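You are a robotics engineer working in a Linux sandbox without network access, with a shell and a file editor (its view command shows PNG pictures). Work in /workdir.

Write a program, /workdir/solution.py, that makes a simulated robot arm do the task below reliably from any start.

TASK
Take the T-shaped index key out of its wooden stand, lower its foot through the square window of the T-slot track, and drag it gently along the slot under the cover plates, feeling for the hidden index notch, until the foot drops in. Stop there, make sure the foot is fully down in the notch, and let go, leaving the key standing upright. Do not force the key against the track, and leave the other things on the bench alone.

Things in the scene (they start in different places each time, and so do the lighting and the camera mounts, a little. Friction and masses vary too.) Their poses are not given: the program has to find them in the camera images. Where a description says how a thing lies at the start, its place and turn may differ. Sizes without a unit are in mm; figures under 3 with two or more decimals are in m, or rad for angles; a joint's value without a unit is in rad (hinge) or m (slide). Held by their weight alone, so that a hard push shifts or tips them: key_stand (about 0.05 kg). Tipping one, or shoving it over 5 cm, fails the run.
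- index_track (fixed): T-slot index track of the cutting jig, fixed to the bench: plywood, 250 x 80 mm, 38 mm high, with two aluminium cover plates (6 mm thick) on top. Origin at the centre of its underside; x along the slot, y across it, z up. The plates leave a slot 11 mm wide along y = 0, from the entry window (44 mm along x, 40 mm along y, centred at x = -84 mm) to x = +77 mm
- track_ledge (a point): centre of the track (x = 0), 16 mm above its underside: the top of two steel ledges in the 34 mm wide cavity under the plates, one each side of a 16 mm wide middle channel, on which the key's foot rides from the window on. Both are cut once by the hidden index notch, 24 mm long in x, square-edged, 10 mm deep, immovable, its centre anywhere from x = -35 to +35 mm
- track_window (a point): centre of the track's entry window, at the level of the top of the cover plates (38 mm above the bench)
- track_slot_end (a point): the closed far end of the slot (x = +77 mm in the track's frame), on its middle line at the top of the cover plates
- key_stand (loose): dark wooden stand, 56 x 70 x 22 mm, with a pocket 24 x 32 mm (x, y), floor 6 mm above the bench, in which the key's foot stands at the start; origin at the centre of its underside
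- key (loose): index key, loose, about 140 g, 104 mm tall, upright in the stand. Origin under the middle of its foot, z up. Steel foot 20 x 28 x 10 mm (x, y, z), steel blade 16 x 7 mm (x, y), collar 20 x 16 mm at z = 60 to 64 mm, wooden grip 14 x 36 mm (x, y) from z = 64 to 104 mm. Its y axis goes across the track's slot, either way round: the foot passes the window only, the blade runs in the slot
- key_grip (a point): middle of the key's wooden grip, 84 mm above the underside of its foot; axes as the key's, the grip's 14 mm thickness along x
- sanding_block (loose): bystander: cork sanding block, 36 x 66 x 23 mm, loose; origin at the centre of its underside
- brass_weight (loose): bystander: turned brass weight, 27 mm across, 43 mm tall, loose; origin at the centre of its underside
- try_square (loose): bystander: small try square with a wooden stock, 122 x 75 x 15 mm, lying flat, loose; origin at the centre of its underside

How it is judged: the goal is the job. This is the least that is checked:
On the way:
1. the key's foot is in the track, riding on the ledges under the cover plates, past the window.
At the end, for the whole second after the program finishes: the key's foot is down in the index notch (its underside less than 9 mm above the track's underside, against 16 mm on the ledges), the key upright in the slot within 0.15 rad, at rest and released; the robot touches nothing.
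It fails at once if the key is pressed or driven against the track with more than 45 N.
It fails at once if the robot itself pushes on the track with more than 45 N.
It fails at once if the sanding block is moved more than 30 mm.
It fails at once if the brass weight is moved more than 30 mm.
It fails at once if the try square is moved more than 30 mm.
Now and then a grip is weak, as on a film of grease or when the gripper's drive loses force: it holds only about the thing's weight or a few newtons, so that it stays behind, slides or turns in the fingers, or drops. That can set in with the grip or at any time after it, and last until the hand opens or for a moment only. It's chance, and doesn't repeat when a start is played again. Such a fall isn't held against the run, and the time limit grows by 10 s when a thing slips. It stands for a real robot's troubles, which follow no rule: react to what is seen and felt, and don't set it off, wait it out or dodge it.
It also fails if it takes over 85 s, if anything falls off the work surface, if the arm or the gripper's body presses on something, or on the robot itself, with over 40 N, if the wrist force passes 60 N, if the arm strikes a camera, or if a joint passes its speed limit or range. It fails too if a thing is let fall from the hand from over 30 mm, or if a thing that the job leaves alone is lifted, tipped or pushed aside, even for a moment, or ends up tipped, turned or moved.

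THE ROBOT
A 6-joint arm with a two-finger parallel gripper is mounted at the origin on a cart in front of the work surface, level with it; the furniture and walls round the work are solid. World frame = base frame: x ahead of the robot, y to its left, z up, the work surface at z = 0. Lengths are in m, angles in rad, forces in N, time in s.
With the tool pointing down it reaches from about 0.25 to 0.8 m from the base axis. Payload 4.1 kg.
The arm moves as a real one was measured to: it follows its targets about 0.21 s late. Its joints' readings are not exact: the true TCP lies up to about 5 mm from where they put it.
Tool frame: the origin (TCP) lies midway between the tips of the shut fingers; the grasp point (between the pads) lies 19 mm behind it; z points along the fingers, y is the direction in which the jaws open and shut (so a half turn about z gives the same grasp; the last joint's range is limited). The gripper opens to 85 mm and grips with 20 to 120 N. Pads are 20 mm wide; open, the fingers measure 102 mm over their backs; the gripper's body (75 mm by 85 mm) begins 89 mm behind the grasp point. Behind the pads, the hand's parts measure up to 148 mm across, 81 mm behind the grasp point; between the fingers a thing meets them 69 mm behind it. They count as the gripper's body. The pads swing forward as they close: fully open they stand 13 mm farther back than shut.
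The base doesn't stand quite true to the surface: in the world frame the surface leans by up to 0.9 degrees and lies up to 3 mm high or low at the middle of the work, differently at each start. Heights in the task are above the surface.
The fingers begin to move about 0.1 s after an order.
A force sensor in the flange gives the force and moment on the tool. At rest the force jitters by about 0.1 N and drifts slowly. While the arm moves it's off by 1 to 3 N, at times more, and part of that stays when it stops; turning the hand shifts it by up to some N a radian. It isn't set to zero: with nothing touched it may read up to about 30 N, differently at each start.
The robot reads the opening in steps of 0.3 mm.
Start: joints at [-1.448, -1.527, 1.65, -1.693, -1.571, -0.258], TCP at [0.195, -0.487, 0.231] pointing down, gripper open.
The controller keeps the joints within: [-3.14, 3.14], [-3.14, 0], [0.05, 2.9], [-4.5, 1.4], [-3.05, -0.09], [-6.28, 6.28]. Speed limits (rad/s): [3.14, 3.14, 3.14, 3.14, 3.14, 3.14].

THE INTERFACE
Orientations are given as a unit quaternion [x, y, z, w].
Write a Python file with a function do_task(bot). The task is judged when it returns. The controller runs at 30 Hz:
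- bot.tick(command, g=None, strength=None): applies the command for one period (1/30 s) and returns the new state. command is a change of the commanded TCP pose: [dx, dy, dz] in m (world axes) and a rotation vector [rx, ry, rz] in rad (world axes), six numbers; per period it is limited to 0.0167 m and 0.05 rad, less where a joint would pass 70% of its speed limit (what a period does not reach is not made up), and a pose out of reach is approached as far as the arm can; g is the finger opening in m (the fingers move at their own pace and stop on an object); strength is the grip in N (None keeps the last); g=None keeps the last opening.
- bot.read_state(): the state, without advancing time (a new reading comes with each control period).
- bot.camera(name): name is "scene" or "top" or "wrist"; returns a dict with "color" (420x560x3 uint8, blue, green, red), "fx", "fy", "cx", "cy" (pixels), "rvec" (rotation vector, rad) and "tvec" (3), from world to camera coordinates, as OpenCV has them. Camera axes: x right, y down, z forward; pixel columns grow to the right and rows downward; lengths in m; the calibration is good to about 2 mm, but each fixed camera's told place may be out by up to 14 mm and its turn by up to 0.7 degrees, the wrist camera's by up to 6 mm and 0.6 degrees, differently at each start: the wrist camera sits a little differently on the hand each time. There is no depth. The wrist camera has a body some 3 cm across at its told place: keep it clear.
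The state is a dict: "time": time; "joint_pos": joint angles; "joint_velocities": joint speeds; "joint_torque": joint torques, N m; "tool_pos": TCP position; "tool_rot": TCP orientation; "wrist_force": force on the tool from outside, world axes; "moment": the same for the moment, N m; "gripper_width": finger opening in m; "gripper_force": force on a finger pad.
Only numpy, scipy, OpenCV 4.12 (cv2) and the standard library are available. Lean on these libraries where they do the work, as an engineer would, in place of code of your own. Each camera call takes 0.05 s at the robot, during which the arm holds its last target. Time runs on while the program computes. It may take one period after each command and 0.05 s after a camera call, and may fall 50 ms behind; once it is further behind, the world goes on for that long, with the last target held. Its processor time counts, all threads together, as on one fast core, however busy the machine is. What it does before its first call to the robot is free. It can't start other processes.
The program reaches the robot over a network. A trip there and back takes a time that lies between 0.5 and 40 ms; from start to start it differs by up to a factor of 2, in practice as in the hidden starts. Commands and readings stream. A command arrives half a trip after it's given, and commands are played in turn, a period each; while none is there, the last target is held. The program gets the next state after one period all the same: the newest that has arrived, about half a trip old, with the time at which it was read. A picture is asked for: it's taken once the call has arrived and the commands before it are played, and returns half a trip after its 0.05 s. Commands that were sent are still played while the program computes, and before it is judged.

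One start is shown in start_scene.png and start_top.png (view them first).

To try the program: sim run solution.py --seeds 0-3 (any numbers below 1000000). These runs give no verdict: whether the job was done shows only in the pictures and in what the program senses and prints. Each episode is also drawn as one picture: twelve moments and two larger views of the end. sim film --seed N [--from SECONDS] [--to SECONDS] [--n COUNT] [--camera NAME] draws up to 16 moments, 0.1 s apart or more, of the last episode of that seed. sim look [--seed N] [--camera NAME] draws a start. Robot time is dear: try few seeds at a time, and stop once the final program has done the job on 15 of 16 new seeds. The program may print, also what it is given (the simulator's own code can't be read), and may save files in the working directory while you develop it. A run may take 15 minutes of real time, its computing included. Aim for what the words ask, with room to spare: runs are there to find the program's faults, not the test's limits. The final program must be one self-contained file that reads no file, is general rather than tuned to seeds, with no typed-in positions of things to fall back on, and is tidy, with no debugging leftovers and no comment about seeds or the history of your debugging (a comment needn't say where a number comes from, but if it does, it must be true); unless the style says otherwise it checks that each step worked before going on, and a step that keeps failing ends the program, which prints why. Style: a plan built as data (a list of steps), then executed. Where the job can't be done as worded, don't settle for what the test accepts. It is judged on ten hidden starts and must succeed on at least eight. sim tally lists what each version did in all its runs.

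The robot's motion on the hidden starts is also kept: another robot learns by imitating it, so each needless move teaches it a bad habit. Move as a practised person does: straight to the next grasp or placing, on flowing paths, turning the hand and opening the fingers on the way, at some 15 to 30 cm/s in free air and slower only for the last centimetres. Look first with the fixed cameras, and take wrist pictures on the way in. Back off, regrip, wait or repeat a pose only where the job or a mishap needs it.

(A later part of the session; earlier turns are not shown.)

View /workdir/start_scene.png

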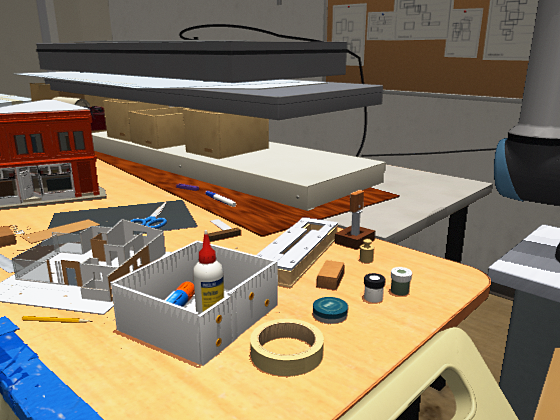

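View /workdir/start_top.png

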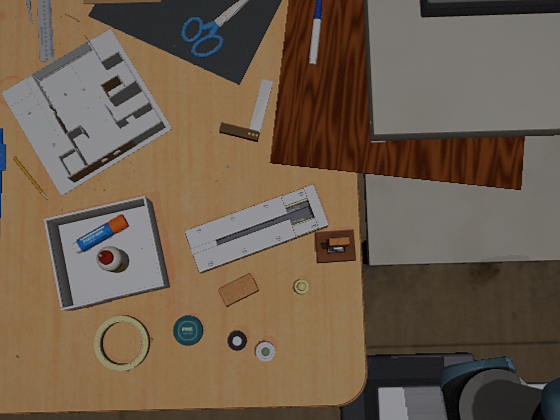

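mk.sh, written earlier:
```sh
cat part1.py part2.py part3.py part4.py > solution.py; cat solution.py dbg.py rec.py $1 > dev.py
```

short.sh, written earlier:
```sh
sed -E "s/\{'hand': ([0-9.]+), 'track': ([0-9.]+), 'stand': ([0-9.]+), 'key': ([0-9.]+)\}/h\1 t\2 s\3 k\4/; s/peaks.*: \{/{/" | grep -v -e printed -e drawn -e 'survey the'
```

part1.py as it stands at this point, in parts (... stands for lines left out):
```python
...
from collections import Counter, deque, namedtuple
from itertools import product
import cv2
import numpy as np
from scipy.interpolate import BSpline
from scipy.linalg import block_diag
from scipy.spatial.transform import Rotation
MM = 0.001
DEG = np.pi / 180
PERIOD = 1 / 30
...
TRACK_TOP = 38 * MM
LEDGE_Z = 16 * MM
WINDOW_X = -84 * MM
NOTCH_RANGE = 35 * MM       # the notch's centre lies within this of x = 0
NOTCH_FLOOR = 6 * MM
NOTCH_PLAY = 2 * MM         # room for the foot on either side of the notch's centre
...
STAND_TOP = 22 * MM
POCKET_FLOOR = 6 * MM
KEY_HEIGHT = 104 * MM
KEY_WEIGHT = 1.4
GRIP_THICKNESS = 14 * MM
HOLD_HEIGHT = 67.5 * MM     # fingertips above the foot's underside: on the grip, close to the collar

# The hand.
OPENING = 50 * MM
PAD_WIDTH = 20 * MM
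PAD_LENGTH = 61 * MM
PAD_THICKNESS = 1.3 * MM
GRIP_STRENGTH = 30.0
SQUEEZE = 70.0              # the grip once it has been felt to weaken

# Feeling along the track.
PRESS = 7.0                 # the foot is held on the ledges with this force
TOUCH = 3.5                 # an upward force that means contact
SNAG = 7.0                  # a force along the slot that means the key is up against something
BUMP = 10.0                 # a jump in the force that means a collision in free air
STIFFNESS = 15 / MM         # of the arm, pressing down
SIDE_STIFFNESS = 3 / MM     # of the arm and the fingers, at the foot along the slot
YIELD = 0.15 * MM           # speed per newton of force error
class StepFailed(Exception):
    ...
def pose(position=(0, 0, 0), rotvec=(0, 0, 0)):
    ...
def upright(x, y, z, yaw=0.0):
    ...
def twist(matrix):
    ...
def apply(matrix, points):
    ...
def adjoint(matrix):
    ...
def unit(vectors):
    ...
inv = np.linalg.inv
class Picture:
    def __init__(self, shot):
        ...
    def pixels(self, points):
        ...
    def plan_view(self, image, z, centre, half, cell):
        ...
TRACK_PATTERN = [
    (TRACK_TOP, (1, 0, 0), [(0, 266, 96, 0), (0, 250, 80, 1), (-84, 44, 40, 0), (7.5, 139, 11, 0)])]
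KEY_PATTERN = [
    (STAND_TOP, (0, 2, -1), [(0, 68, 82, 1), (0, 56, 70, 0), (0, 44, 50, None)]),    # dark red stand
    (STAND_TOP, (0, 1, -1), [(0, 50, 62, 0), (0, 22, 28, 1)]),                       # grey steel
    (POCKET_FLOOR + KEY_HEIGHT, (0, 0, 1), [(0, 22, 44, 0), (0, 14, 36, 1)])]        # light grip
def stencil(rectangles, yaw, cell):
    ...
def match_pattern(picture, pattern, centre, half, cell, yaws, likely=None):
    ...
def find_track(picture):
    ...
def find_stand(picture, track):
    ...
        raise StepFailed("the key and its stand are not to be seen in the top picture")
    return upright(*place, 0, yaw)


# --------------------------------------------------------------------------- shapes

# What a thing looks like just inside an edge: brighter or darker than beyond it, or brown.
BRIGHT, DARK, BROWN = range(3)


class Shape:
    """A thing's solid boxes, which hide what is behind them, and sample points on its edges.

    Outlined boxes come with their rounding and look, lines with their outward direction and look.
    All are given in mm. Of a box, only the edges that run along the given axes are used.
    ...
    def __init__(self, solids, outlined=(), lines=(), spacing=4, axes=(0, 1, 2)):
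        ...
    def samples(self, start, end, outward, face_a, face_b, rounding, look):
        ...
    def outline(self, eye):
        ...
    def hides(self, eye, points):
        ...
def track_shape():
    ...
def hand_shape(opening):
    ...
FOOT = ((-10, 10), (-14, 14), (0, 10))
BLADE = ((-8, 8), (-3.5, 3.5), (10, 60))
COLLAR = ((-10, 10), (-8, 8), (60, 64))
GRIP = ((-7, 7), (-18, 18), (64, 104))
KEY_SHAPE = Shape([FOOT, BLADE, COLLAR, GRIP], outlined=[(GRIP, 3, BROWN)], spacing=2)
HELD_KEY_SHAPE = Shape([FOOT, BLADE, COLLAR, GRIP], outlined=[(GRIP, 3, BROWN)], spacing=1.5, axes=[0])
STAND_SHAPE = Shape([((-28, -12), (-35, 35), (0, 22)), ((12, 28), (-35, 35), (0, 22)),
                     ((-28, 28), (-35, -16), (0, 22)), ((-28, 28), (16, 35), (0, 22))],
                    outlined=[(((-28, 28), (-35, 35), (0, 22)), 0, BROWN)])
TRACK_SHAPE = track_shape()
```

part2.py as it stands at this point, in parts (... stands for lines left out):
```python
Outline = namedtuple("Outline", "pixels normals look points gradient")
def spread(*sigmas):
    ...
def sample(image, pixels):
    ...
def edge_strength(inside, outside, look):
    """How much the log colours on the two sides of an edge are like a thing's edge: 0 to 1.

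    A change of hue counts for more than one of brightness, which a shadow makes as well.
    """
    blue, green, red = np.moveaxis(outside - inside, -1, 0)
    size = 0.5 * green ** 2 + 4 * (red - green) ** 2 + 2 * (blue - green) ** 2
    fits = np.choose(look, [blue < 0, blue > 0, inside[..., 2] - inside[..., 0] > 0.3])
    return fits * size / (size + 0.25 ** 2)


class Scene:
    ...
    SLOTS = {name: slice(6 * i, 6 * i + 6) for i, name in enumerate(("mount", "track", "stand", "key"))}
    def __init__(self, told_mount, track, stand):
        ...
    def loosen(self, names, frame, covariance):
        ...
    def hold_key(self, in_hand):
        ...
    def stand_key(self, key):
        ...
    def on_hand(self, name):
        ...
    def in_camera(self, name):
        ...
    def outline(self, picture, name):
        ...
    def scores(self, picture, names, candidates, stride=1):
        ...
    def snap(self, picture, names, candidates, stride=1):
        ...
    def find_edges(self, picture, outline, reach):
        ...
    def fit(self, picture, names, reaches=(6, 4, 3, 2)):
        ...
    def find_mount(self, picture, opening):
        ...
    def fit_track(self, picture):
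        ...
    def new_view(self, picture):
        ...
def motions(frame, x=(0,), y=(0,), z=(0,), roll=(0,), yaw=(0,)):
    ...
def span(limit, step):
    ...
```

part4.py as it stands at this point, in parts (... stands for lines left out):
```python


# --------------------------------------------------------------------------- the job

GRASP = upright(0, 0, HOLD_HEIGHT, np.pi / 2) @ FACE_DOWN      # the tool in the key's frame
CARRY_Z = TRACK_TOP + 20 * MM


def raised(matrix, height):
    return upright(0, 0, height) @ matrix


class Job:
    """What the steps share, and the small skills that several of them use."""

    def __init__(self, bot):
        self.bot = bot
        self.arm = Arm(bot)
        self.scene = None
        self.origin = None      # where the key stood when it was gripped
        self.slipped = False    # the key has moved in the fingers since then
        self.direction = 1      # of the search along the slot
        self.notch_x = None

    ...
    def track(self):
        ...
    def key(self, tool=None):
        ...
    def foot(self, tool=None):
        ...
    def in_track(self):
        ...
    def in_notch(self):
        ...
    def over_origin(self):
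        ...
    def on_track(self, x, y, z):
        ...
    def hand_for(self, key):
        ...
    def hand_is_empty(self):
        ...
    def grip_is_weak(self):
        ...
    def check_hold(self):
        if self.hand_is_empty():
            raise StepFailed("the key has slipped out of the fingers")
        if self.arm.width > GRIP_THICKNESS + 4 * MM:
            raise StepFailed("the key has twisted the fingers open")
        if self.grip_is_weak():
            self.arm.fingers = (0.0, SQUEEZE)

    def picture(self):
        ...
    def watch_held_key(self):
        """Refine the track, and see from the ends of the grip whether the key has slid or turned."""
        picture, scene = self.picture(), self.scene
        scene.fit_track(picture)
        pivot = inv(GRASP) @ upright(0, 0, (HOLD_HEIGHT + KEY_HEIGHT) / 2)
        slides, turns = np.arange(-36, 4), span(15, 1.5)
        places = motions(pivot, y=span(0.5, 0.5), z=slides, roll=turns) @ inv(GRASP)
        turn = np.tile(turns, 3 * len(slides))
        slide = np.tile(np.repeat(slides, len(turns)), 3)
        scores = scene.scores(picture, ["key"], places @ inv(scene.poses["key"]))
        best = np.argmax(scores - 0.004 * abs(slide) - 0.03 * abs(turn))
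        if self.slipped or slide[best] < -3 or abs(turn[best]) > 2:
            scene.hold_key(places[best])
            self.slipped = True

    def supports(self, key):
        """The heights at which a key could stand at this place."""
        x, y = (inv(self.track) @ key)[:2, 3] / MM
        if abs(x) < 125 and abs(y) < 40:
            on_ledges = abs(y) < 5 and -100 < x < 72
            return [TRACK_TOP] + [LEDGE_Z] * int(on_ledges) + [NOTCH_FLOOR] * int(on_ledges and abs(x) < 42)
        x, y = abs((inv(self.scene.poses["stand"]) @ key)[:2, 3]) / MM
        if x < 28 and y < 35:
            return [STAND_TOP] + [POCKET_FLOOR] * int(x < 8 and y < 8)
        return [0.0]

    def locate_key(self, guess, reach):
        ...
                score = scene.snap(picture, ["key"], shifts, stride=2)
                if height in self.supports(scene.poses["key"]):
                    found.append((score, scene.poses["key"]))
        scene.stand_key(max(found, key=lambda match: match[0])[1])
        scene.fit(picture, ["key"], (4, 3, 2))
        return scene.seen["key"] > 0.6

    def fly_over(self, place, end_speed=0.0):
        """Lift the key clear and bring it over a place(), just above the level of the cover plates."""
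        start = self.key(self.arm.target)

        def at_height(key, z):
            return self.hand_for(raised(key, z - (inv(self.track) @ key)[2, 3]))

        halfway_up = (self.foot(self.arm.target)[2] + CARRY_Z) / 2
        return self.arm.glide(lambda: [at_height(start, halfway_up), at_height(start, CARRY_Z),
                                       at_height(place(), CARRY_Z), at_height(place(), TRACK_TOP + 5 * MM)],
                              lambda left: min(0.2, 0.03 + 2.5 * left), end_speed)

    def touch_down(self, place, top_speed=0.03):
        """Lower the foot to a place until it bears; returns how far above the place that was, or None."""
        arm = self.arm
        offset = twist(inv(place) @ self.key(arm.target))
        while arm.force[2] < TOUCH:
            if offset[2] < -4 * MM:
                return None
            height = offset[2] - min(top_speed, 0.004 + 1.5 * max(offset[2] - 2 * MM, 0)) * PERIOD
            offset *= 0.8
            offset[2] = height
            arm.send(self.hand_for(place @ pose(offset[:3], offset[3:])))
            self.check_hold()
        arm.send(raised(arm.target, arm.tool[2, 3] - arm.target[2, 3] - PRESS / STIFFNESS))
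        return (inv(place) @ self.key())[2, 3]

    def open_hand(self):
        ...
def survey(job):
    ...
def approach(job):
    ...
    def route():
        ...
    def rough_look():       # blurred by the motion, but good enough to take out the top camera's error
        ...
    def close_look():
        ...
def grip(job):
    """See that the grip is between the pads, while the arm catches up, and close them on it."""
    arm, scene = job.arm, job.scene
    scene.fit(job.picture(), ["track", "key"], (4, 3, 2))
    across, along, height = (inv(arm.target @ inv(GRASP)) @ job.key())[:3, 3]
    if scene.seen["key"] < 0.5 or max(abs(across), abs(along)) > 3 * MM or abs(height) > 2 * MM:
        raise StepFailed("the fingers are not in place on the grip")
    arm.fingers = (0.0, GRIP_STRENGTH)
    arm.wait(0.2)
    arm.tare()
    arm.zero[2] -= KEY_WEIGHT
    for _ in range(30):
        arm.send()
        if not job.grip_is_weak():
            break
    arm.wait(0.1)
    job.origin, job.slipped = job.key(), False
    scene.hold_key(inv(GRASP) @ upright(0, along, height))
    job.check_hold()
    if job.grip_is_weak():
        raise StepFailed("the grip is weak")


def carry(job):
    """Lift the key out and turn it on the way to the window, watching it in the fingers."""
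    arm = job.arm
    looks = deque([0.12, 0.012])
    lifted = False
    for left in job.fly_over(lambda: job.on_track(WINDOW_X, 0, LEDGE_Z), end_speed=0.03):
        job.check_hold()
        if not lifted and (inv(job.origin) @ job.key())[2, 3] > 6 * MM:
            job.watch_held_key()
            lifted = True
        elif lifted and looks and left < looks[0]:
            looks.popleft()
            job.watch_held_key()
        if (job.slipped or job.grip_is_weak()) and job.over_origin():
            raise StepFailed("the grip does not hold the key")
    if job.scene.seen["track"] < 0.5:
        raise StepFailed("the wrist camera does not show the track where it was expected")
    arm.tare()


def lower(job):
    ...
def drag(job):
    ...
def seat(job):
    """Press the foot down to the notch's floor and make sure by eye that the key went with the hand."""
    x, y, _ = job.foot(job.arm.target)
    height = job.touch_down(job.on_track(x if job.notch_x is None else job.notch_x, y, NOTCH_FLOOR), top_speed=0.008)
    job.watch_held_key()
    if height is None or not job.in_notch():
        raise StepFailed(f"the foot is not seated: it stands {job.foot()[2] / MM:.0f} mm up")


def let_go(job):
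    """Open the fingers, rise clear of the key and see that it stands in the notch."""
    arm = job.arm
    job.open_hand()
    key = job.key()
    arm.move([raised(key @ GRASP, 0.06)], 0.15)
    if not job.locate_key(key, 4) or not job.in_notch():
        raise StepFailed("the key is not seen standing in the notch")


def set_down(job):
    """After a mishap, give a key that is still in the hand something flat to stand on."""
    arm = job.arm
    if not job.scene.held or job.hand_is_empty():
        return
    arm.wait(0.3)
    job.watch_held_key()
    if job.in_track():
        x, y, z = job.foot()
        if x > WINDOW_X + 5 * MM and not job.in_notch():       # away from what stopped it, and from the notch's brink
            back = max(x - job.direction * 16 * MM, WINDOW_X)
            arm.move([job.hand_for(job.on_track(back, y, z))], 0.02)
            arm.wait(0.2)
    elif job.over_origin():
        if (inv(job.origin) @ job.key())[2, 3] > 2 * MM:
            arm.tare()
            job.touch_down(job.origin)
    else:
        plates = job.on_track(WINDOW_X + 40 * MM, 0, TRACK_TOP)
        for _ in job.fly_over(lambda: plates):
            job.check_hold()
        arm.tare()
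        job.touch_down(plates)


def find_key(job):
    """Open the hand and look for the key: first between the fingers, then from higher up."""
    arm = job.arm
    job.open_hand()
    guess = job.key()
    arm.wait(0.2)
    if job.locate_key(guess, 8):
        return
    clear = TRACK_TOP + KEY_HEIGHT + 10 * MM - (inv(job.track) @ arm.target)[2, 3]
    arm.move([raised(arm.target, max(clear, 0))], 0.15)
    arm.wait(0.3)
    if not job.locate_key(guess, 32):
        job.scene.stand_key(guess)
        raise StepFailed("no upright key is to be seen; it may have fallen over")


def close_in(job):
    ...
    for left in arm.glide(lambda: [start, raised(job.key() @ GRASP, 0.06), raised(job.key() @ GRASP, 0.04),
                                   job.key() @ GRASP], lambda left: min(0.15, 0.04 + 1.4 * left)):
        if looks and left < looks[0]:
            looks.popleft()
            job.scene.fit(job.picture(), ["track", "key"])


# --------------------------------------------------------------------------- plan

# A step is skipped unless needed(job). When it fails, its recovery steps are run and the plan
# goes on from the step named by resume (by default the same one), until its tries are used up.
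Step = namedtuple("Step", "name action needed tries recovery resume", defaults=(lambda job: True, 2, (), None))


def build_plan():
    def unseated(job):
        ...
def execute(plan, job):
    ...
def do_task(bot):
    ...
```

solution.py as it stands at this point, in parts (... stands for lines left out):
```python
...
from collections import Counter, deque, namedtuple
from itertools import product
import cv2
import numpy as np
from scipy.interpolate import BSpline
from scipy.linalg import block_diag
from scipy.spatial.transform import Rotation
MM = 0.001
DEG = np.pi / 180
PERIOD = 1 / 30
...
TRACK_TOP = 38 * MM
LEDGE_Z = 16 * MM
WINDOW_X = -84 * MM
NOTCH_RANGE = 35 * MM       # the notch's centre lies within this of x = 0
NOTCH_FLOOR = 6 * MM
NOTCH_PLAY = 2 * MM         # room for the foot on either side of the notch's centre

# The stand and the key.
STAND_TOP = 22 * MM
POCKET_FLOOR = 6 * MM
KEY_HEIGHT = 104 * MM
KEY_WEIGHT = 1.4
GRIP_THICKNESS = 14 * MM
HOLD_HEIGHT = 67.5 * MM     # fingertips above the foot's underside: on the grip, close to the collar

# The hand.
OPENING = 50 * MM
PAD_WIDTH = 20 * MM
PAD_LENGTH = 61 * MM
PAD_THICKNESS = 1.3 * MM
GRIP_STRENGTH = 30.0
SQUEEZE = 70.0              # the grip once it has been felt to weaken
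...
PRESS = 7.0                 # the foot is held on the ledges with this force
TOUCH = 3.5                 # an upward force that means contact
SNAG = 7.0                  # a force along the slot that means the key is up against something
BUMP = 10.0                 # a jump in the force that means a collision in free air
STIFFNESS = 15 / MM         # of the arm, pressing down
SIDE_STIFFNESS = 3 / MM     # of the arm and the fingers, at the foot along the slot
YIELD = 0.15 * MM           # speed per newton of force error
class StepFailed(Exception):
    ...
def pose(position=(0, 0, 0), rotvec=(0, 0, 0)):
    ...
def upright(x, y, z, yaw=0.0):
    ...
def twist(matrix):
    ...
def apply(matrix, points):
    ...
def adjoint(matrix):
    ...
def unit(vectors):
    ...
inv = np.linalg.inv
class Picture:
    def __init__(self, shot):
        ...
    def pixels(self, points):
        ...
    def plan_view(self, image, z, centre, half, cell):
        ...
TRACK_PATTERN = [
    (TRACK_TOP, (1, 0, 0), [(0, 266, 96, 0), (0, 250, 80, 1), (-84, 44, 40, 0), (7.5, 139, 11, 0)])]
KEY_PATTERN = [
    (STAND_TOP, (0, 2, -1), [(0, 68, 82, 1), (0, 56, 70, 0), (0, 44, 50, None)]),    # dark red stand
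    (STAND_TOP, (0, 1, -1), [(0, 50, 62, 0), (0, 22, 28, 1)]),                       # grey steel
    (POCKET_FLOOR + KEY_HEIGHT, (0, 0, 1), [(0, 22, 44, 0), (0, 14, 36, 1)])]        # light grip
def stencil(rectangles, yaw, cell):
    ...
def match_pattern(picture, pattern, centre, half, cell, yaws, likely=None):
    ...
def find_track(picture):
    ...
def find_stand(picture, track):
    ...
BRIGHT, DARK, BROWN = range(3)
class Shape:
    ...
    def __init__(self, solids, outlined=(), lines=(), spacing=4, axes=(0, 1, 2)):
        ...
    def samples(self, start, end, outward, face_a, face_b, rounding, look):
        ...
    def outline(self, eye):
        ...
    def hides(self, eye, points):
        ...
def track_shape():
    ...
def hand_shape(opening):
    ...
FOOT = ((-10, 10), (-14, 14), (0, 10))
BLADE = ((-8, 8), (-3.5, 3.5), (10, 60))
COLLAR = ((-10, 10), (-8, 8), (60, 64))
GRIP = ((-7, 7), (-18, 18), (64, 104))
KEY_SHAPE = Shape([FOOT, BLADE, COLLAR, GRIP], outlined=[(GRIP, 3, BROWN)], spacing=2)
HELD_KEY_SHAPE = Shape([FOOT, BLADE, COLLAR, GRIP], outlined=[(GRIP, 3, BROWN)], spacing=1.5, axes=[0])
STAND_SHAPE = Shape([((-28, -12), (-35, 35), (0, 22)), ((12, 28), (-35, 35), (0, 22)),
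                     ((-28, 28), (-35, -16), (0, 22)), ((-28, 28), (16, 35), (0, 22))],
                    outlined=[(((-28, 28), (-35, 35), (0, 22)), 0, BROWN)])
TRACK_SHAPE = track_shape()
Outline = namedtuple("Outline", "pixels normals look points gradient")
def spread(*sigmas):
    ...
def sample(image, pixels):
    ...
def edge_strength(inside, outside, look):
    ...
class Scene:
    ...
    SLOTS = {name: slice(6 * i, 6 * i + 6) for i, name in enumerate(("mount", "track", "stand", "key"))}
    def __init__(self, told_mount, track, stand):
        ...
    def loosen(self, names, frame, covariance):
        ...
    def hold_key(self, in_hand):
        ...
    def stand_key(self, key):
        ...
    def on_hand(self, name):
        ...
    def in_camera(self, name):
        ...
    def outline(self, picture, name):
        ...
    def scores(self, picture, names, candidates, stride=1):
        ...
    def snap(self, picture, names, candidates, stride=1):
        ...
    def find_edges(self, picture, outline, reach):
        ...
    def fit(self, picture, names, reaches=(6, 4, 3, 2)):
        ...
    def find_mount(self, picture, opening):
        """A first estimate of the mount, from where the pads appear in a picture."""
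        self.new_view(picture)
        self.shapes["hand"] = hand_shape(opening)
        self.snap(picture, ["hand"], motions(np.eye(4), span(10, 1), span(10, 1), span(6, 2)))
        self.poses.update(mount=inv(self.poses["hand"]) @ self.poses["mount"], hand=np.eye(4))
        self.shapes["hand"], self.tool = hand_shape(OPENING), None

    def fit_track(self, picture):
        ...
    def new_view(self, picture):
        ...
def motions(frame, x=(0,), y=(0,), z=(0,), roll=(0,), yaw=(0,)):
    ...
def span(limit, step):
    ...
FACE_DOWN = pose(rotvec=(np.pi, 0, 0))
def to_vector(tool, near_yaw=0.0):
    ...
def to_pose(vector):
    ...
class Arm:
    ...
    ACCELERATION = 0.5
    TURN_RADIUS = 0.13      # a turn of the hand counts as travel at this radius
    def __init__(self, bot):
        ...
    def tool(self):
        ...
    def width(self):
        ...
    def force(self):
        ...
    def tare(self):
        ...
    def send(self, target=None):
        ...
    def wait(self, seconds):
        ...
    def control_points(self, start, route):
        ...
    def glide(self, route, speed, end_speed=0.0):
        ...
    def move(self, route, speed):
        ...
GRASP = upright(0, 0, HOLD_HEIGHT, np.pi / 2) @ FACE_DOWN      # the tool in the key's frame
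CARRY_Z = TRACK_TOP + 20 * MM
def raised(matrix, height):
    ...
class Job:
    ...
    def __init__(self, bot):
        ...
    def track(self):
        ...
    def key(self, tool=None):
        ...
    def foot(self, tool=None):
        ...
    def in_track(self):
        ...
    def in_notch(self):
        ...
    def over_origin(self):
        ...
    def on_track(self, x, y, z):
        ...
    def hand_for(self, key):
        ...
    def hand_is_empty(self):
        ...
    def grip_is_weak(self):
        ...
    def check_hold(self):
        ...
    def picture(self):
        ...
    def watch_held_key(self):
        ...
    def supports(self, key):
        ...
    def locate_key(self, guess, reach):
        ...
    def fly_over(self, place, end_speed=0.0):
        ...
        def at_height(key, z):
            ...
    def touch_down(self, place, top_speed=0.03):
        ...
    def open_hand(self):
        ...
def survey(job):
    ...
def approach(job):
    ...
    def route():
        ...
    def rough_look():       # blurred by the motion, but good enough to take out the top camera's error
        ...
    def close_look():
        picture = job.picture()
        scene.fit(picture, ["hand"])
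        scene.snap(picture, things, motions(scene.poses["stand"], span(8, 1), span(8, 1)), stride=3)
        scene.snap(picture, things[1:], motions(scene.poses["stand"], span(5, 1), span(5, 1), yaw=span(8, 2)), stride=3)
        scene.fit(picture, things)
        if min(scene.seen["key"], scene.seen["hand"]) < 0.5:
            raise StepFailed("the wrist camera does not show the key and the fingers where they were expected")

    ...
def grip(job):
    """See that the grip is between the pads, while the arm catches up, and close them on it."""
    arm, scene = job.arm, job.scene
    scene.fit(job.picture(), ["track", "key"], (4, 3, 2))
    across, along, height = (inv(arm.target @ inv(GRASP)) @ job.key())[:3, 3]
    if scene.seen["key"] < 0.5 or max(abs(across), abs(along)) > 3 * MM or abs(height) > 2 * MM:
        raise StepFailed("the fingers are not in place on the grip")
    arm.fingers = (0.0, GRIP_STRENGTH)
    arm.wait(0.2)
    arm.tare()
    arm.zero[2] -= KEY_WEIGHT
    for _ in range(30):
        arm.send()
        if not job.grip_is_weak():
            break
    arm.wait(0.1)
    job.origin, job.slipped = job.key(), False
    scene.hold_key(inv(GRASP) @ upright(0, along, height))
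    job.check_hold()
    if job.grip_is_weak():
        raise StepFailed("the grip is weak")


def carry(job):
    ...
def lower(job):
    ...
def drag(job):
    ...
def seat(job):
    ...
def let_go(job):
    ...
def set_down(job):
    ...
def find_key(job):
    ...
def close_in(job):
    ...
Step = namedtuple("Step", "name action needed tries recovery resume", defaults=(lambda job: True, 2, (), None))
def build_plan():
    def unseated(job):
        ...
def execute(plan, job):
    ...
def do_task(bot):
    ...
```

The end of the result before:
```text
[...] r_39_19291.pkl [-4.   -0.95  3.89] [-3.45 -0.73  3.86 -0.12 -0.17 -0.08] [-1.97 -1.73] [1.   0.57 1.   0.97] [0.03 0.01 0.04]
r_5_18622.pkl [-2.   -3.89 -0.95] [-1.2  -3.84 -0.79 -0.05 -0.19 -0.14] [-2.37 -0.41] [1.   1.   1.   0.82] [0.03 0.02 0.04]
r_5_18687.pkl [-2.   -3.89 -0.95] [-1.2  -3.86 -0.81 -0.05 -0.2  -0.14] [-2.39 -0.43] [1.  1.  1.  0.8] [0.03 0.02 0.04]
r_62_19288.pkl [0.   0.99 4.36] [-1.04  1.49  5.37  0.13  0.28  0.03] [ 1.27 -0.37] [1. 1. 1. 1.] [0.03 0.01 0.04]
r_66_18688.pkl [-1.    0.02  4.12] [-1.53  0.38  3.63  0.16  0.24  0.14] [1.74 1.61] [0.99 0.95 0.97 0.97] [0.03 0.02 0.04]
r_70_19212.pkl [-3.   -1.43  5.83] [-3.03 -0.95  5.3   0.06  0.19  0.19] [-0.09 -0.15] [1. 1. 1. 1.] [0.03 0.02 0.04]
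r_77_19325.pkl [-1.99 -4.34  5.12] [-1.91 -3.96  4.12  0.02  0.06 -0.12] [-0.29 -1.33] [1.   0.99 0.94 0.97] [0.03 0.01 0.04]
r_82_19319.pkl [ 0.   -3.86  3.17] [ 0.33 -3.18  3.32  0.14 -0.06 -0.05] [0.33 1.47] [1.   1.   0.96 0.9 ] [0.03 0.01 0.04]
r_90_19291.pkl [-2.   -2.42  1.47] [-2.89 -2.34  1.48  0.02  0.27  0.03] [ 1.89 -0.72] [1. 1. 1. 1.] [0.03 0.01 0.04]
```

```bash
cd /workdir; sed -i 's/HOLD_HEIGHT = 67.5 \* MM     #/HOLD_HEIGHT = 68 * MM       #/' part1.py; sed -i 's/span(10, 1), span(10, 1), span(6, 2))/span(10, 1), span(10, 1), span(8, 2))/' part2.py
python3 - <<'E'
s=open('part4.py').read()
s=s.replace('''    scene.fit(job.picture(), ["track", "key"], (4, 3, 2))
''','''    picture = job.picture()
    scene.fit_track(picture)
    scene.fit(picture, ["key"], (4, 3, 2))
''')
open('part4.py','w').write(s)
E
cat > emu.sh <<'E'
# usage: emu.sh seed step tick dur padforce [gap]
cat > emu_$1.py <<EOF

_tick=_Rec.tick
def _t(s,c,g=None,strength=None):
    if not hasattr(s,'e0') and getattr(s,'step','').startswith('$2') and len(s.log)-s.n0>=$3: s.e0=len(s.log); print('      EMULATED SLIP')
    on=hasattr(s,'e0') and len(s.log)<s.e0+$4 and g==0
    st=_tick(s,c,${6:-0.0145} if on else g,strength)
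    if hasattr(s,'e0') and len(s.log)<s.e0+$4+6 and g==0 and st['gripper_width']>.011 and st['gripper_force']<$5: st=dict(st,gripper_force=$5)
    return st
_Rec.tick=_t
EOF
cat solution.py dbg.py rec.py emu_$1.py > dev_$1.py; sim run dev_$1.py --seeds $1 | sh short.sh; rm emu_$1.py dev_$1.py
E
sh mk.sh; sh emu.sh 15 carry 0 18 32; sh emu.sh 19 carry 20 4 10; sh emu.sh 20 carry 38 8 10;  sh emu.sh 21 lower 3 4 32; sh emu.sh 22 drag 55 40 10
```

```text
seed 15: ran (17.37 s, 0.41 s of it while the program computed)
  {'wrist_N': 5.79, 'joint_speed': 0.37}
        0.0 approach the k foot [-185.69   54.23    6.03] F [4.6 4.5 2.5] pad 0 h0.96 t1.0 s1.0 k0.84
        5.1 grip the key   foot [-185.8    53.92    6.3 ] F [0.5 2.4 4.7] pad 0 h0.96 t0.97 s1.0 k0.95
          EMULATED SLIP
        5.6 carry it to th foot [-87.02   1.9   48.19] F [1.2 3.2 5.5] pad 7 h0.96 t0.8 s1.0 k0.95
        7.8 lower it onto  foot [-83.98  -0.03  16.  ] F [1.2 1.2 5.2] pad 32 h0.96 t0.8 s1.0 k0.95
       10.0 drag it to the foot [-23.09  -0.12  15.58] F [2.  1.4 7.5] pad 32 h0.96 t0.8 s1.0 k0.95
       13.2 seat it        foot [-21.16   0.12   5.54] F [0.8 1.1 5.4] pad 32 h0.96 t0.98 s1.0 k0.95
       14.9 let go         foot [-21.24   0.59   6.03] F [1.9 1.1 7.2] pad 0 h0.96 t0.98 s1.0 k0.91
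    The key stands in the notch, at x = -21 mm along the track.
    data/r_29_19531.pkl
1 run
seed 19: ran (27.02 s, 0.97 s of it while the program computed)
  {'wrist_N': 6.11, 'joint_speed': 0.4}
        0.0 approach the k foot [-93.34 125.56   5.96] F [2.4 2.8 2.4] pad 0 h0.99 t0.82 s0.9 k0.88
        5.2 grip the key   foot [-93.45 125.6    6.21] F [0.5 0.6 4.8] pad 0 h0.99 t1.0 s0.9 k1.0
          EMULATED SLIP
        5.8 carry it to th foot [-90.19  83.22  57.16] F [1.8 1.6 4.9] pad 0 h0.99 t1.0 s0.9 k1.0
    Could not carry it to the window: the key has slipped out of the fingers. Trying again.
        6.9 set the key do foot [-90.19  83.22  57.16] F [0. 0. 0.] pad 0 h0.99 t1.0 s0.9 k1.0
        6.9 find the key a foot [-90.14  66.61  -0.13] F [1.  2.5 1.7] pad 0 h0.99 t0.98 s0.9 k1.0
        8.2 close in on th foot [-90.14  66.61  -0.13] F [1.  1.7 2.8] pad 0 h0.99 t0.98 s0.9 k1.0
       10.0 grip the key   foot [-90.1   66.17   0.05] F [0.6 0.8 5.3] pad 0 h0.99 t0.97 s0.9 k1.0
       10.6 carry it to th foot [-90.08  66.53   0.23] F [0.2 0.8 5.5] pad 14 h0.99 t0.97 s0.9 k1.0
    Could not carry it to the window: the grip does not hold the key. Trying again.
          slip 11.03 [ 0.   0.5 -6.   0.   0.   0. ]
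       10.7 set the key do foot [-89.92  66.94   1.45] F [0.9 0.7 0.8] pad 12 h0.99 t1.0 s0.9 k1.0
       11.0 find the key a foot [-90.15  66.72   0.  ] F [0.5 0.5 1.8] pad 0 h0.99 t0.97 s0.9 k1.0
       11.6 close in on th foot [-90.15  66.72   0.  ] F [0.2 0.7 2.3] pad 0 h0.99 t0.97 s0.9 k1.0
       11.9 grip the key   foot [-90.13  66.42   0.4 ] F [0.6 1.6 4.6] pad 0 h0.99 t0.98 s0.9 k1.0
       12.4 carry it to th foot [-84.32   2.5   49.29] F [1.8 1.9 5.6] pad 32 h0.99 t0.99 s0.9 k1.0
       14.1 lower it onto  foot [-84.     0.02  16.  ] F [0.7 1.2 4.7] pad 32 h0.99 t0.99 s0.9 k1.0
       16.4 drag it to the foot [23.63 -0.2  15.58] F [3.  1.6 7.9] pad 32 h0.99 t0.99 s0.9 k1.0
       22.8 seat it        foot [25.46 -0.24  6.  ] F [0.8 0.9 5.2] pad 32 h0.99 t0.89 s0.9 k1.0
       24.6 let go         foot [25.6  -0.3   5.89] F [1.4 1.5 7.2] pad 0 h0.99 t0.93 s0.9 k1.0
    The key stands in the notch, at x = 26 mm along the track.
    data/r_61_19579.pkl
1 run
seed 20: ran (24.2 s, 0.33 s of it while the program computed)
  {'wrist_N': 25.59, 'joint_speed': 0.48}
        0.0 approach the k foot [-165.1   -17.39    6.03] F [11.1  5.4  2.4] pad 0 h0.98 t0.98 s0.87 k0.78
        5.0 grip the key   foot [-165.16  -17.74    6.27] F [0.5 0.6 4.4] pad 0 h0.98 t1.0 s0.87 k0.92
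          EMULATED SLIP
        5.5 carry it to th foot [-89.76  -1.39  51.43] F [ 7.   4.7 33.6] pad 0 h0.98 t1.0 s0.87 k0.92
    Could not carry it to the window: the hand or the key ran into something. Trying again.
          slip 7.92 [  0.  -0. -19.   0.   0.   0.]
        7.6 set the key do foot [-44.    -0.04  36.64] F [1.5 1.4 4.4] pad 69 h0.98 t0.96 s0.87 k0.92
       10.5 find the key a foot [-45.58   0.46  38.23] F [0.7 1.1 6.4] pad 0 h0.98 t0.94 s0.87 k0.87
       11.0 close in on th foot [-45.58   0.46  38.23] F [0.6 0.9 2.5] pad 0 h0.98 t0.94 s0.87 k0.87
       11.5 grip the key   foot [-45.59   0.52  38.24] F [0. 0. 0.] pad 0 h0.98 t0.94 s0.87 k0.24
    Could not grip the key: the fingers are not in place on the grip. Trying again.
       11.5 find the key a foot [-46.03   0.51  38.36] F [0.9 1.4 2. ] pad 0 h0.98 t0.89 s0.87 k0.95
       11.8 close in on th foot [-46.03   0.51  38.36] F [0.8 0.4 1.6] pad 0 h0.98 t0.89 s0.87 k0.95
       12.1 grip the key   foot [-45.86   0.32  38.7 ] F [1.6 1.3 4.9] pad 0 h0.98 t0.88 s0.87 k1.0
       12.6 carry it to th foot [-81.59   0.03  50.05] F [1.2 1.  4.2] pad 35 h0.98 t0.94 s0.87 k1.0
       13.7 lower it onto  foot [-83.97  -0.09  16.  ] F [0.8 0.9 6.3] pad 35 h0.98 t0.94 s0.87 k1.0
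       15.8 drag it to the foot [-9.05 -0.29 15.33] F [2.9 1.8 8.6] pad 35 h0.98 t0.94 s0.87 k1.0
       19.9 seat it        foot [-7.05  0.01  5.69] F [0.9 2.  5.8] pad 35 h0.98 t0.79 s0.87 k1.0
       21.8 let go         foot [-7.22 -0.08  6.12] F [1.7 2.2 7.1] pad 0 h0.98 t0.93 s0.87 k1.0
    The key stands in the notch, at x = -7 mm along the track.
    data/r_155_19615.pkl
1 run
seed 21: ran (12.14 s, 0.37 s of it while the program computed)
  {'wrist_N': 46.33, 'joint_speed': 0.39}
        0.0 approach the k foot [-170.25   -6.99    6.02] F [2.7 3.4 1.8] pad 0 h0.96 t0.98 s0.96 k0.88
        5.1 grip the key   foot [-170.54   -7.51    6.36] F [0.6 1.6 4.8] pad 0 h0.96 t0.78 s0.96 k0.87
        5.7 carry it to th foot [-86.33   0.24  48.34] F [2.2 3.3 4.9] pad 37 h0.96 t0.99 s0.96 k0.87
          EMULATED SLIP
        7.8 lower it onto  foot [-84.08  -1.2   38.28] F [ 3.9  6.8 37.4] pad 0 h0.96 t0.99 s0.96 k0.87
    Could not lower it onto the ledges: the foot was stopped 22 mm above the ledges. Trying again.
        8.3 set the key do foot [-64.83  -0.11  55.23] F [17.6 10.6 49.8] pad 4 h0.96 t0.98 s0.96 k0.87
    Could not set the key down: the hand or the key ran into something. Trying again.
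          slip 9.9 [ 0.   0.5 -8.   0.   0.   0. ]
        9.6 set the key do foot [-57.28   0.49  54.29] F [18.5  1.7  7.1] pad 76 h0.96 t0.98 s0.96 k0.87
    Giving up: could not set the key down: the hand or the key ran into something.
    data/r_93_19643.pkl
1 run
seed 22: ran (16.26 s, 0.45 s of it while the program computed)
  {'wrist_N': 8.21, 'joint_speed': 0.33}
        0.0 approach the k foot [-167.76  -41.21    6.02] F [3.9 3.6 2.1] pad 0 h0.99 t1.0 s0.99 k0.9
        5.1 grip the key   foot [-167.88  -41.76    6.34] F [0.4 0.2 5.4] pad 0 h0.99 t0.98 s0.99 k0.92
        5.7 carry it to th foot [-87.16  -1.09  49.13] F [1.3 2.9 6. ] pad 32 h0.99 t1.0 s0.99 k0.92
        7.6 lower it onto  foot [-83.99  -0.08  16.  ] F [1.6 1.3 6. ] pad 32 h0.99 t1.0 s0.99 k0.92
          EMULATED SLIP
        9.8 drag it to the foot [-39.49  -0.28  15.85] F [1.8 1.3 8.2] pad 20 h0.99 t1.0 s0.99 k0.92
       11.7 seat it        foot [-37.19  -0.3   15.07] F [1.7 1.7 5. ] pad 0 h0.99 t0.98 s0.99 k0.92
    Could not seat it: the foot is not seated: it stands 15 mm up. Trying again.
       11.9 drag it to the foot [-25.31  -0.28  14.66] F [2.4 0.7 6.9] pad 2 h0.99 t0.98 s0.99 k0.92
          slip 13.86 [ 0.  -0.5 -5.   0.   0.   0. ]
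       13.2 seat it        foot [-23.15   0.21   6.45] F [0.8 1.9 7.3] pad 14 h0.99 t0.99 s0.99 k0.92
       13.9 let go         foot [-23.27   0.07   6.13] F [0.7 2.1 9.8] pad 0 h0.99 t0.96 s0.99 k1.0
    The key stands in the notch, at x = -23 mm along the track.
    data/r_58_19672.pkl
1 run
```

```bash
cd /workdir; cat > t11.py <<'E'
exec(open('rp.py').read())
o=[]
for f in sys.argv[1:]:
  D=pickle.load(open(f,'rb'));print(f)
  for nt in D['notes']:
    if nt[0]=='step' or not nt[2]:continue
    j,P,held,tool=nt;pic=Picture(D['pics'][j][2]);sc=Scene(P['mount'],P['track'],P['stand']);sc.poses=dict(P);sc.tool=tool;sc.hold_key(P['key'])
    print(len(sc.outline(pic,'key').points),sc.scores(pic,['key'],np.eye(4)[None]))
    o.append(draw(sc,pic,('key',),(230,150,340,380),2.4))
o+=[o[0]*0]*(-len(o)%7)
cv2.imwrite('m.png',np.vstack([np.hstack(o[i:i+7]) for i in range(0,len(o),7)]))
E
python3 t11.py data/r_93_19643.pkl data/r_155_19615.pkl data/r_58_19672.pkl
```

View /workdir/m.png

```text
data/r_93_19643.pkl
10 [0.93]
10 [0.93]
10 [0.93]
10 [0.2]
10 [0.92]
data/r_155_19615.pkl
10 [0.91]
10 [0.9]
10 [0.76]
10 [0.73]
10 [0.74]
10 [0.76]
10 [0.75]
data/r_58_19672.pkl
10 [0.94]
10 [0.93]
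10 [0.91]
10 [0.76]
10 [0.91]
```

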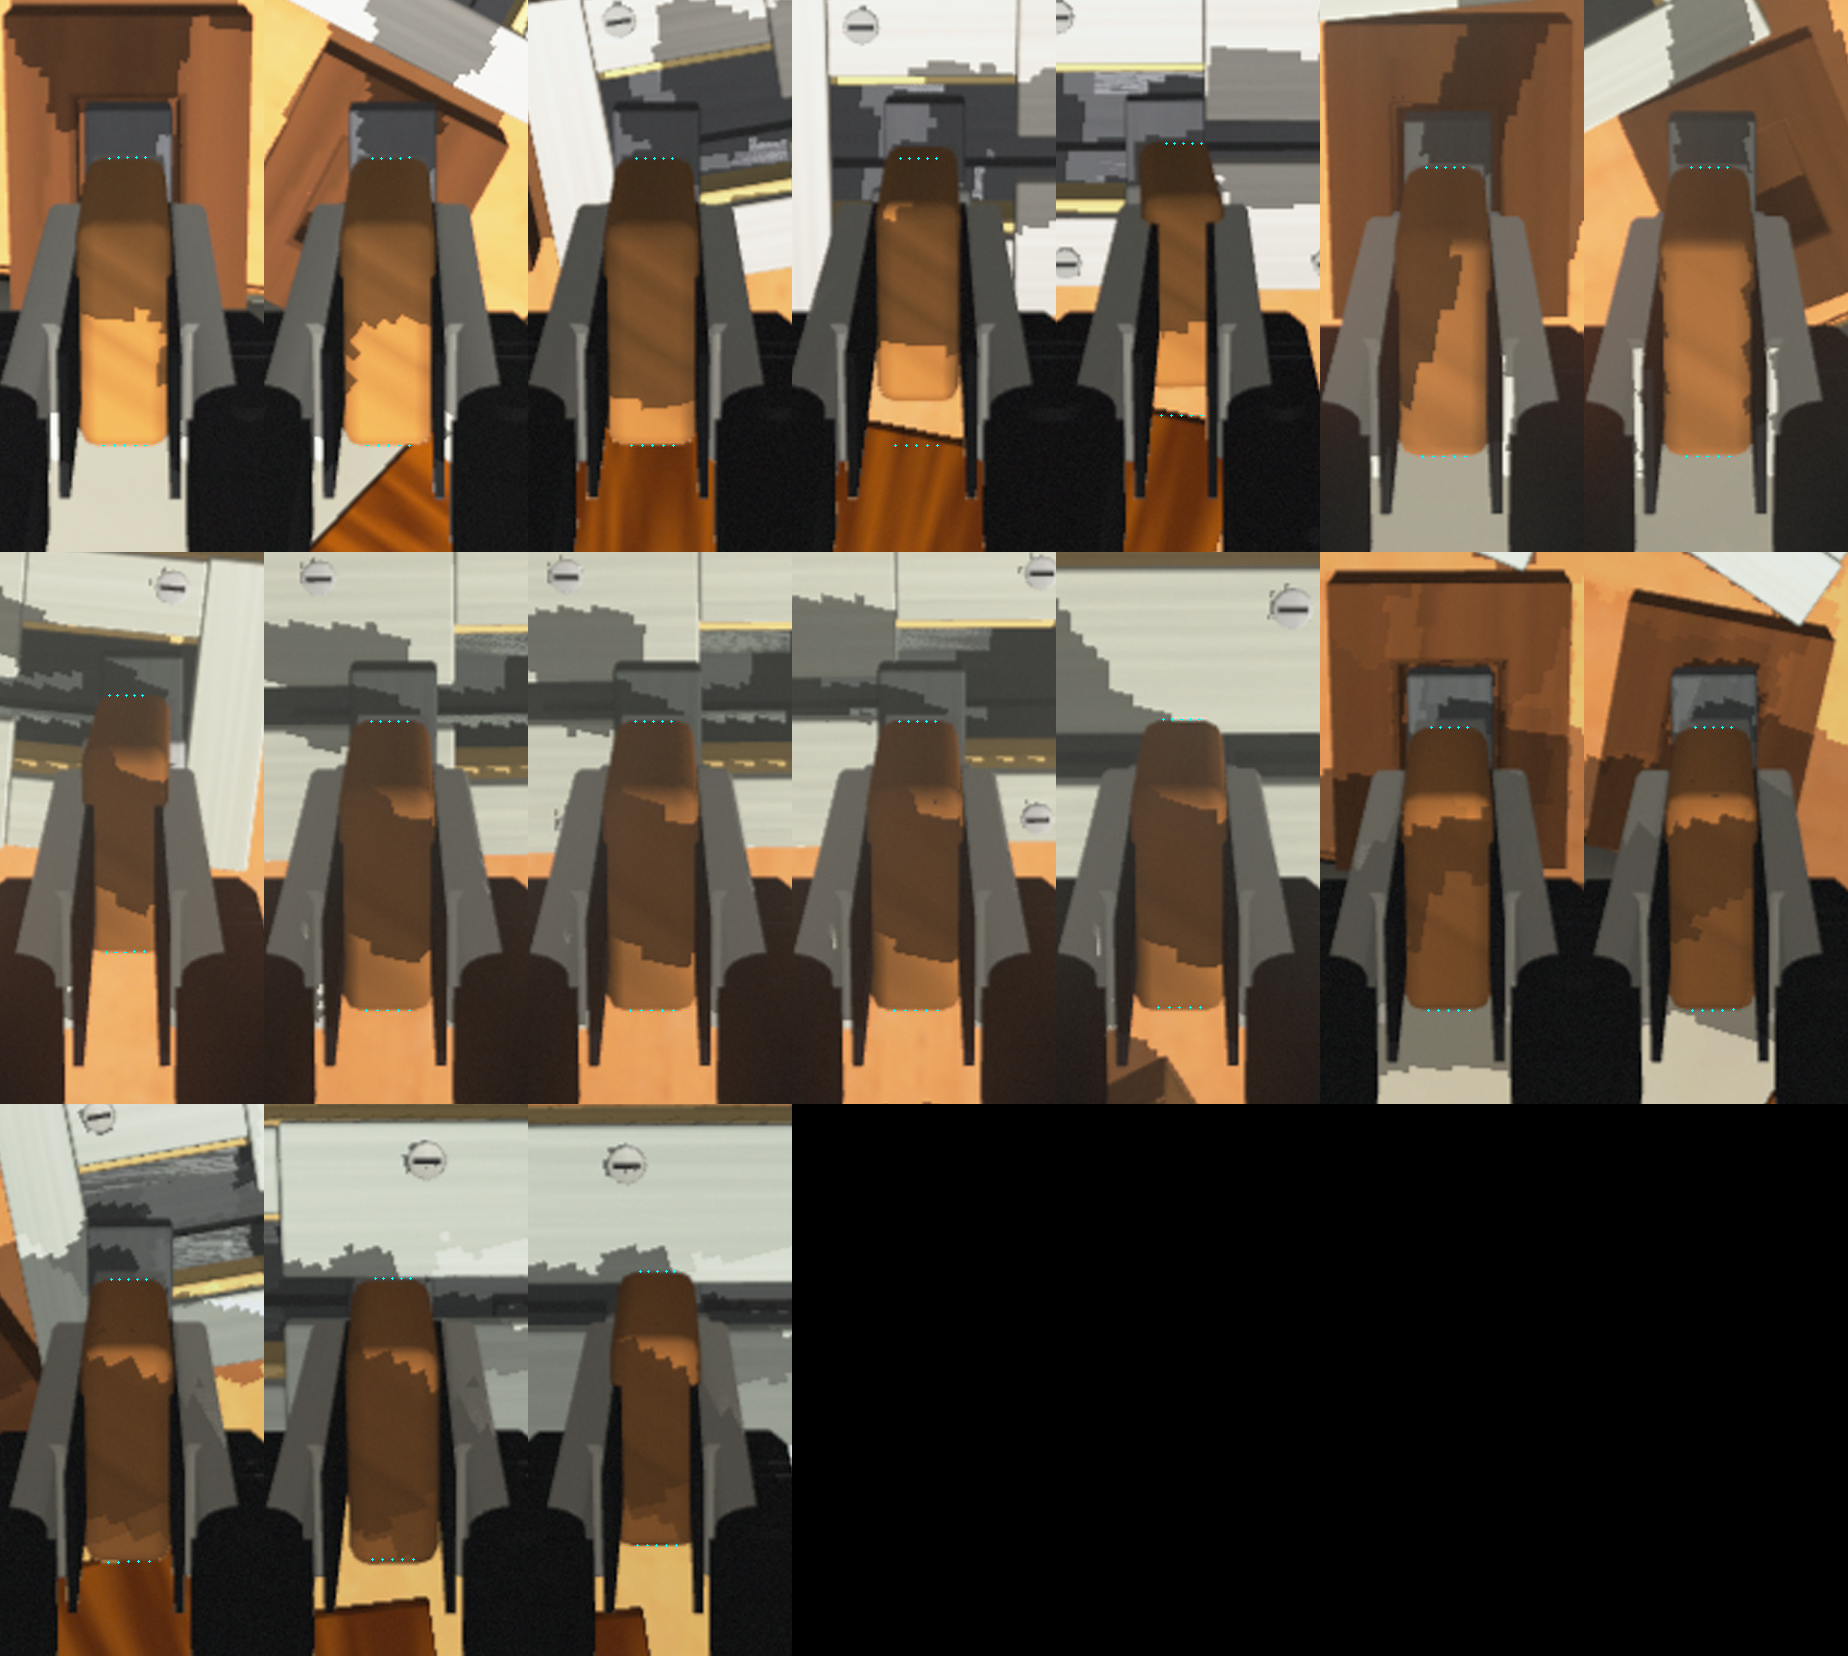

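```bash
cd /workdir; python3 - <<'E'
s=open('part1.py').read()
s=s.replace("or brown.\nBRIGHT, DARK, BROWN = range(3)","brown, or browner.\nBRIGHT, DARK, BROWN, BROWNER = range(4)")
s=s.replace("axes=[0])\n","axes=[0])\nHELD_KEY_SHAPE.look[HELD_KEY_SHAPE.outward[:, 1] > 0] = BROWNER     # the near end is seen against the steel\n")
s=s.replace("SQUEEZE = 70.0 ","SQUEEZE = 60.0 ")
open('part1.py','w').write(s)
s=open('part2.py').read()
s=s.replace("inside[..., 2] - inside[..., 0] > 0.3])","inside[..., 2] - inside[..., 0] > 0.3, blue - red > 0.15])")
open('part2.py','w').write(s)
s=open('part4.py').read()
s=s.replace('''CARRY_Z = TRACK_TOP + 20 * MM
''','''CARRY_Z = TRACK_TOP + 20 * MM

# The ways the key can move between the pads (mm sideways, mm up, degrees) and how unlikely each is.
SLIP_RANGES = span(3, 0.5), np.arange(-36, 4), span(15, 1.5)
SLIP_SIZES = np.array(list(product(*SLIP_RANGES)))
SLIP_COSTS = abs(SLIP_SIZES) @ [0.04, 0.002, 0.03]
SLIPS = motions(upright(0, 0, (HOLD_HEIGHT + KEY_HEIGHT) / 2), (0,), *SLIP_RANGES)
''')
s=s.replace('''        self.slipped = False    # the key has moved in the fingers since then
''','''        self.as_gripped = None  # and how it sat in the hand
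        self.slipped = False    # it has been seen to move in the fingers since
        self.wary = False       # something has been felt that may have moved it
''')
s=s.replace('''            self.arm.fingers = (0.0, SQUEEZE)
''','''            self.arm.fingers, self.wary = (0.0, SQUEEZE), True
''')
a=s.index('        pivot = inv(GRASP)');b=s.index('    def supports')
s=s[:a]+'''        outline = scene.outline(picture, "key")
        miss, strength = scene.find_edges(picture, outline, 3)
        in_place = ((abs(miss) < 1) & (strength > 0.4))[outline.look == BROWNER]
        if in_place.sum() >= 3 and not self.wary:
            return
        scores = scene.scores(picture, ["key"], self.as_gripped @ SLIPS @ inv(scene.poses["key"]))
        best = np.argmax(scores - SLIP_COSTS)
        if self.slipped or np.any(abs(SLIP_SIZES[best]) > [1, 3, 2]):
            scene.hold_key(self.as_gripped @ SLIPS[best])
            self.slipped = self.wary = True

'''+s[b:]
a=s.index('    def fly_over');b=s.index('    def touch_down')
s=s[:a]+'''    def fly_over(self, place, height, top_speed, end_speed=0.0):
        """Lift the foot to a height and bring it over a place(), just above the level of the cover plates."""
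        start = self.key(self.arm.target)
        halfway_up = (self.foot(self.arm.target)[2] + height) / 2

        def at_height(key, z):
            return self.hand_for(raised(key, z - (inv(self.track) @ key)[2, 3]))

        def speed(left):
            return min(top_speed, CAUTIOUS + 1.0 * left if self.wary else LOWERING + 2.5 * left)

        return self.arm.glide(lambda: [at_height(start, halfway_up), at_height(start, height),
                                       at_height(place(), height), at_height(place(), TRACK_TOP + 5 * MM)],
                              speed, end_speed)

'''+s[b:]
s=s.replace("def touch_down(self, place, top_speed=0.03):","def touch_down(self, place, top_speed=LOWERING):")
s=s.replace('''            height = offset[2] - min(top_speed, 0.004 + 1.5 * max(offset[2] - 2 * MM, 0)) * PERIOD
''','''            speed = min(CAUTIOUS if self.wary else top_speed, 0.004 + 1.6 * max(offset[2] - 2 * MM, 0))
            height = offset[2] - speed * PERIOD
''').replace("top_speed=0.008","CAUTIOUS")
s=s.replace("CARRY_Z = TRACK_TOP + 20 * MM\n","CARRY_Z = TRACK_TOP + 20 * MM\nLOWERING = 0.025            # speed down through the window\nCAUTIOUS = 0.009            # speed at which an unforeseen contact stays light\n")
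s=s.replace("job.on_track(WINDOW_X, 0, LEDGE_Z), end_speed=0.03)","job.on_track(WINDOW_X, 0, LEDGE_Z), CARRY_Z, 0.2, LOWERING)")
s=s.replace("job.fly_over(lambda: plates)","job.fly_over(lambda: plates, CARRY_Z + 15 * MM, 0.06)")
s=s.replace('''    job.origin, job.slipped = job.key(), False
    scene.hold_key(inv(GRASP) @ upright(0, along, height))
''','''    job.origin, job.as_gripped = job.key(), inv(GRASP) @ upright(0, along, height)
    job.slipped = job.wary = False
    scene.hold_key(job.as_gripped)
''')
s=s.replace('''    arm.wait(0.3)
    job.watch_held_key()
''','''    arm.wait(0.3)
    job.wary = True
    job.watch_held_key()
''')
a=s.index('    arm = job.arm\n    grasp = job.key() @ GRASP\n    offset');b=s.index('# --------------------------------------------------------------------------- plan')
s=s[:a]+'''    arm = job.arm
    grasp = job.key() @ GRASP
    route = [raised(grasp, (arm.target[2, 3] - grasp[2, 3]) / 2), grasp]
    if np.linalg.norm((inv(grasp) @ arm.target)[:2, 3]) > 10 * MM:
        above = raised(grasp, 0.06)
        route = [raised(arm.target, max(above[2, 3] - arm.target[2, 3], 0)), above, raised(grasp, 0.04), grasp]
    for _ in arm.glide(lambda: route, lambda left: min(0.15, 0.025 + 1.7 * left)):
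        pass


'''+s[b:]
open('part4.py','w').write(s)
E
sh mk.sh; cat > t12.py <<'E'
exec(open('rp.py').read())
for f in sorted(glob.glob('data/r_*')):
  D=pickle.load(open(f,'rb'));r=[];K=None
  for nt in D['notes']:
    if isinstance(nt[0],str) or not nt[2]:continue
    j,P,held,tool=nt;pic=Picture(D['pics'][j][2]);sc=Scene(P['mount'],P['track'],P['stand']);sc.poses=dict(P);sc.tool=tool
    K=P['key'] if K is None or abs(twist(inv(K)@P['key'])[2])<.003 else K;sc.hold_key(K)
    o=sc.outline(pic,'key');m,st=sc.find_edges(pic,o,3);ok=((abs(m)<1)&(st>.4))[o.look==BROWNER].sum()
    t=time.time();b=np.argmax(sc.scores(pic,['key'],K@SLIPS@inv(K))-SLIP_COSTS)
    r.append(f"{ok}:"+','.join('%g'%v for v in SLIP_SIZES[b]))
  print(f[5:],*r,round(time.time()-t,3))
E
OPENBLAS_NUM_THREADS=1 python3 t12.py
```

```text
r_109_19297.pkl 0:0.5,0,0 5:0,0,0 5:0,0,0 5:0,0,0 3:0,-1,0 0.015
r_155_19615.pkl 5:0,0,0 5:0,0,0 0:0,-18,0 5:0,0,0 5:0,0,0 5:0,0,0 5:0,1,0 0.015
r_168_18941.pkl 5:0,0,0 4:0,-2,0 0:0,-5,0 0:0,-11,0 0:0,-21,0 0.015
r_168_19207.pkl 5:0,0,0 5:0,0,0 5:0,0,0 5:0,0,0 0.015
r_180_19321.pkl 5:0,0,0 0:0,3,0 0:0,3,0 0:-0.5,3,0 5:0,1,0 0.015
r_29_19207.pkl 5:0,0,0 5:0,0,0 5:0,0,0 5:0,0,0 5:0,0,0 0.015
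r_29_19334.pkl 0:0,0,0 0:0,0,0 0:-3,3,-4.5 0:-3,3,-3 0:-3,2,-4.5 0:-3,2,-4.5 0:-3,3,-1.5 0:-3,3,-1.5 0:0,-33,0 0:-3,3,-1.5 0:-3,3,-3 0:-3,3,-4.5 0:0,-31,0 0.015
r_29_19531.pkl 5:0,0,0 5:0,0,0 5:0,1,0 5:0,1,0 0.015
r_39_19206.pkl 5:0,0,0 5:0,0,0 5:0,0,0 5:0,0,0 0.015
r_39_19291.pkl 1:0,1,0 4:0,1,0 5:0,1,0 0:0,2,0 0.015
r_58_19672.pkl 5:0,0,0 5:0,0,0 5:0,0,0 5:0,1,0 0:0,-4,0 0.015
r_5_18622.pkl 5:0,0,0 5:0,0,0 5:0,0,0 5:0,0,0 5:0,1,0 0:0,-3,0 0.015
r_5_18687.pkl 5:0,0,0 5:0,0,0 5:0,0,0 5:0,0,0 5:0,0,0 0:0,0,0 0.015
r_61_19579.pkl 5:0,0,0 0:0,-9,0 5:0,0,0 5:0,0,0 5:0,0,0 5:0,0,0 0.015
r_62_19288.pkl 0:0,-2,0 0:0,-2,0 0:0,-2,0 0:0,-1,0 0.015
r_66_18688.pkl 5:0,0,0 5:0,0,0 5:0,0,0 5:0,0,0 5:0,0,0 5:0,0,0 0.015
r_70_19212.pkl 5:0,0,0 5:0,0,0 5:0,0,0 5:0,0,0 5:0,0,0 0.015
r_77_19325.pkl 5:0,0,0 5:0,0,0 5:0,0,0 5:0,0,0 0.015
r_82_19319.pkl 5:0,0,0 5:0,0,0 5:0,0,0 2:0,1,0 0.016
r_90_19291.pkl 5:0,0,0 0:0,-4,0 0:0,-4,0 0:0,-4,0 5:0,0,0 0.015
r_93_19643.pkl 5:0,0,0 5:0,0,0 5:0,0,0 0:1.5,-1,0 0:0.5,-8,0 0.01
```

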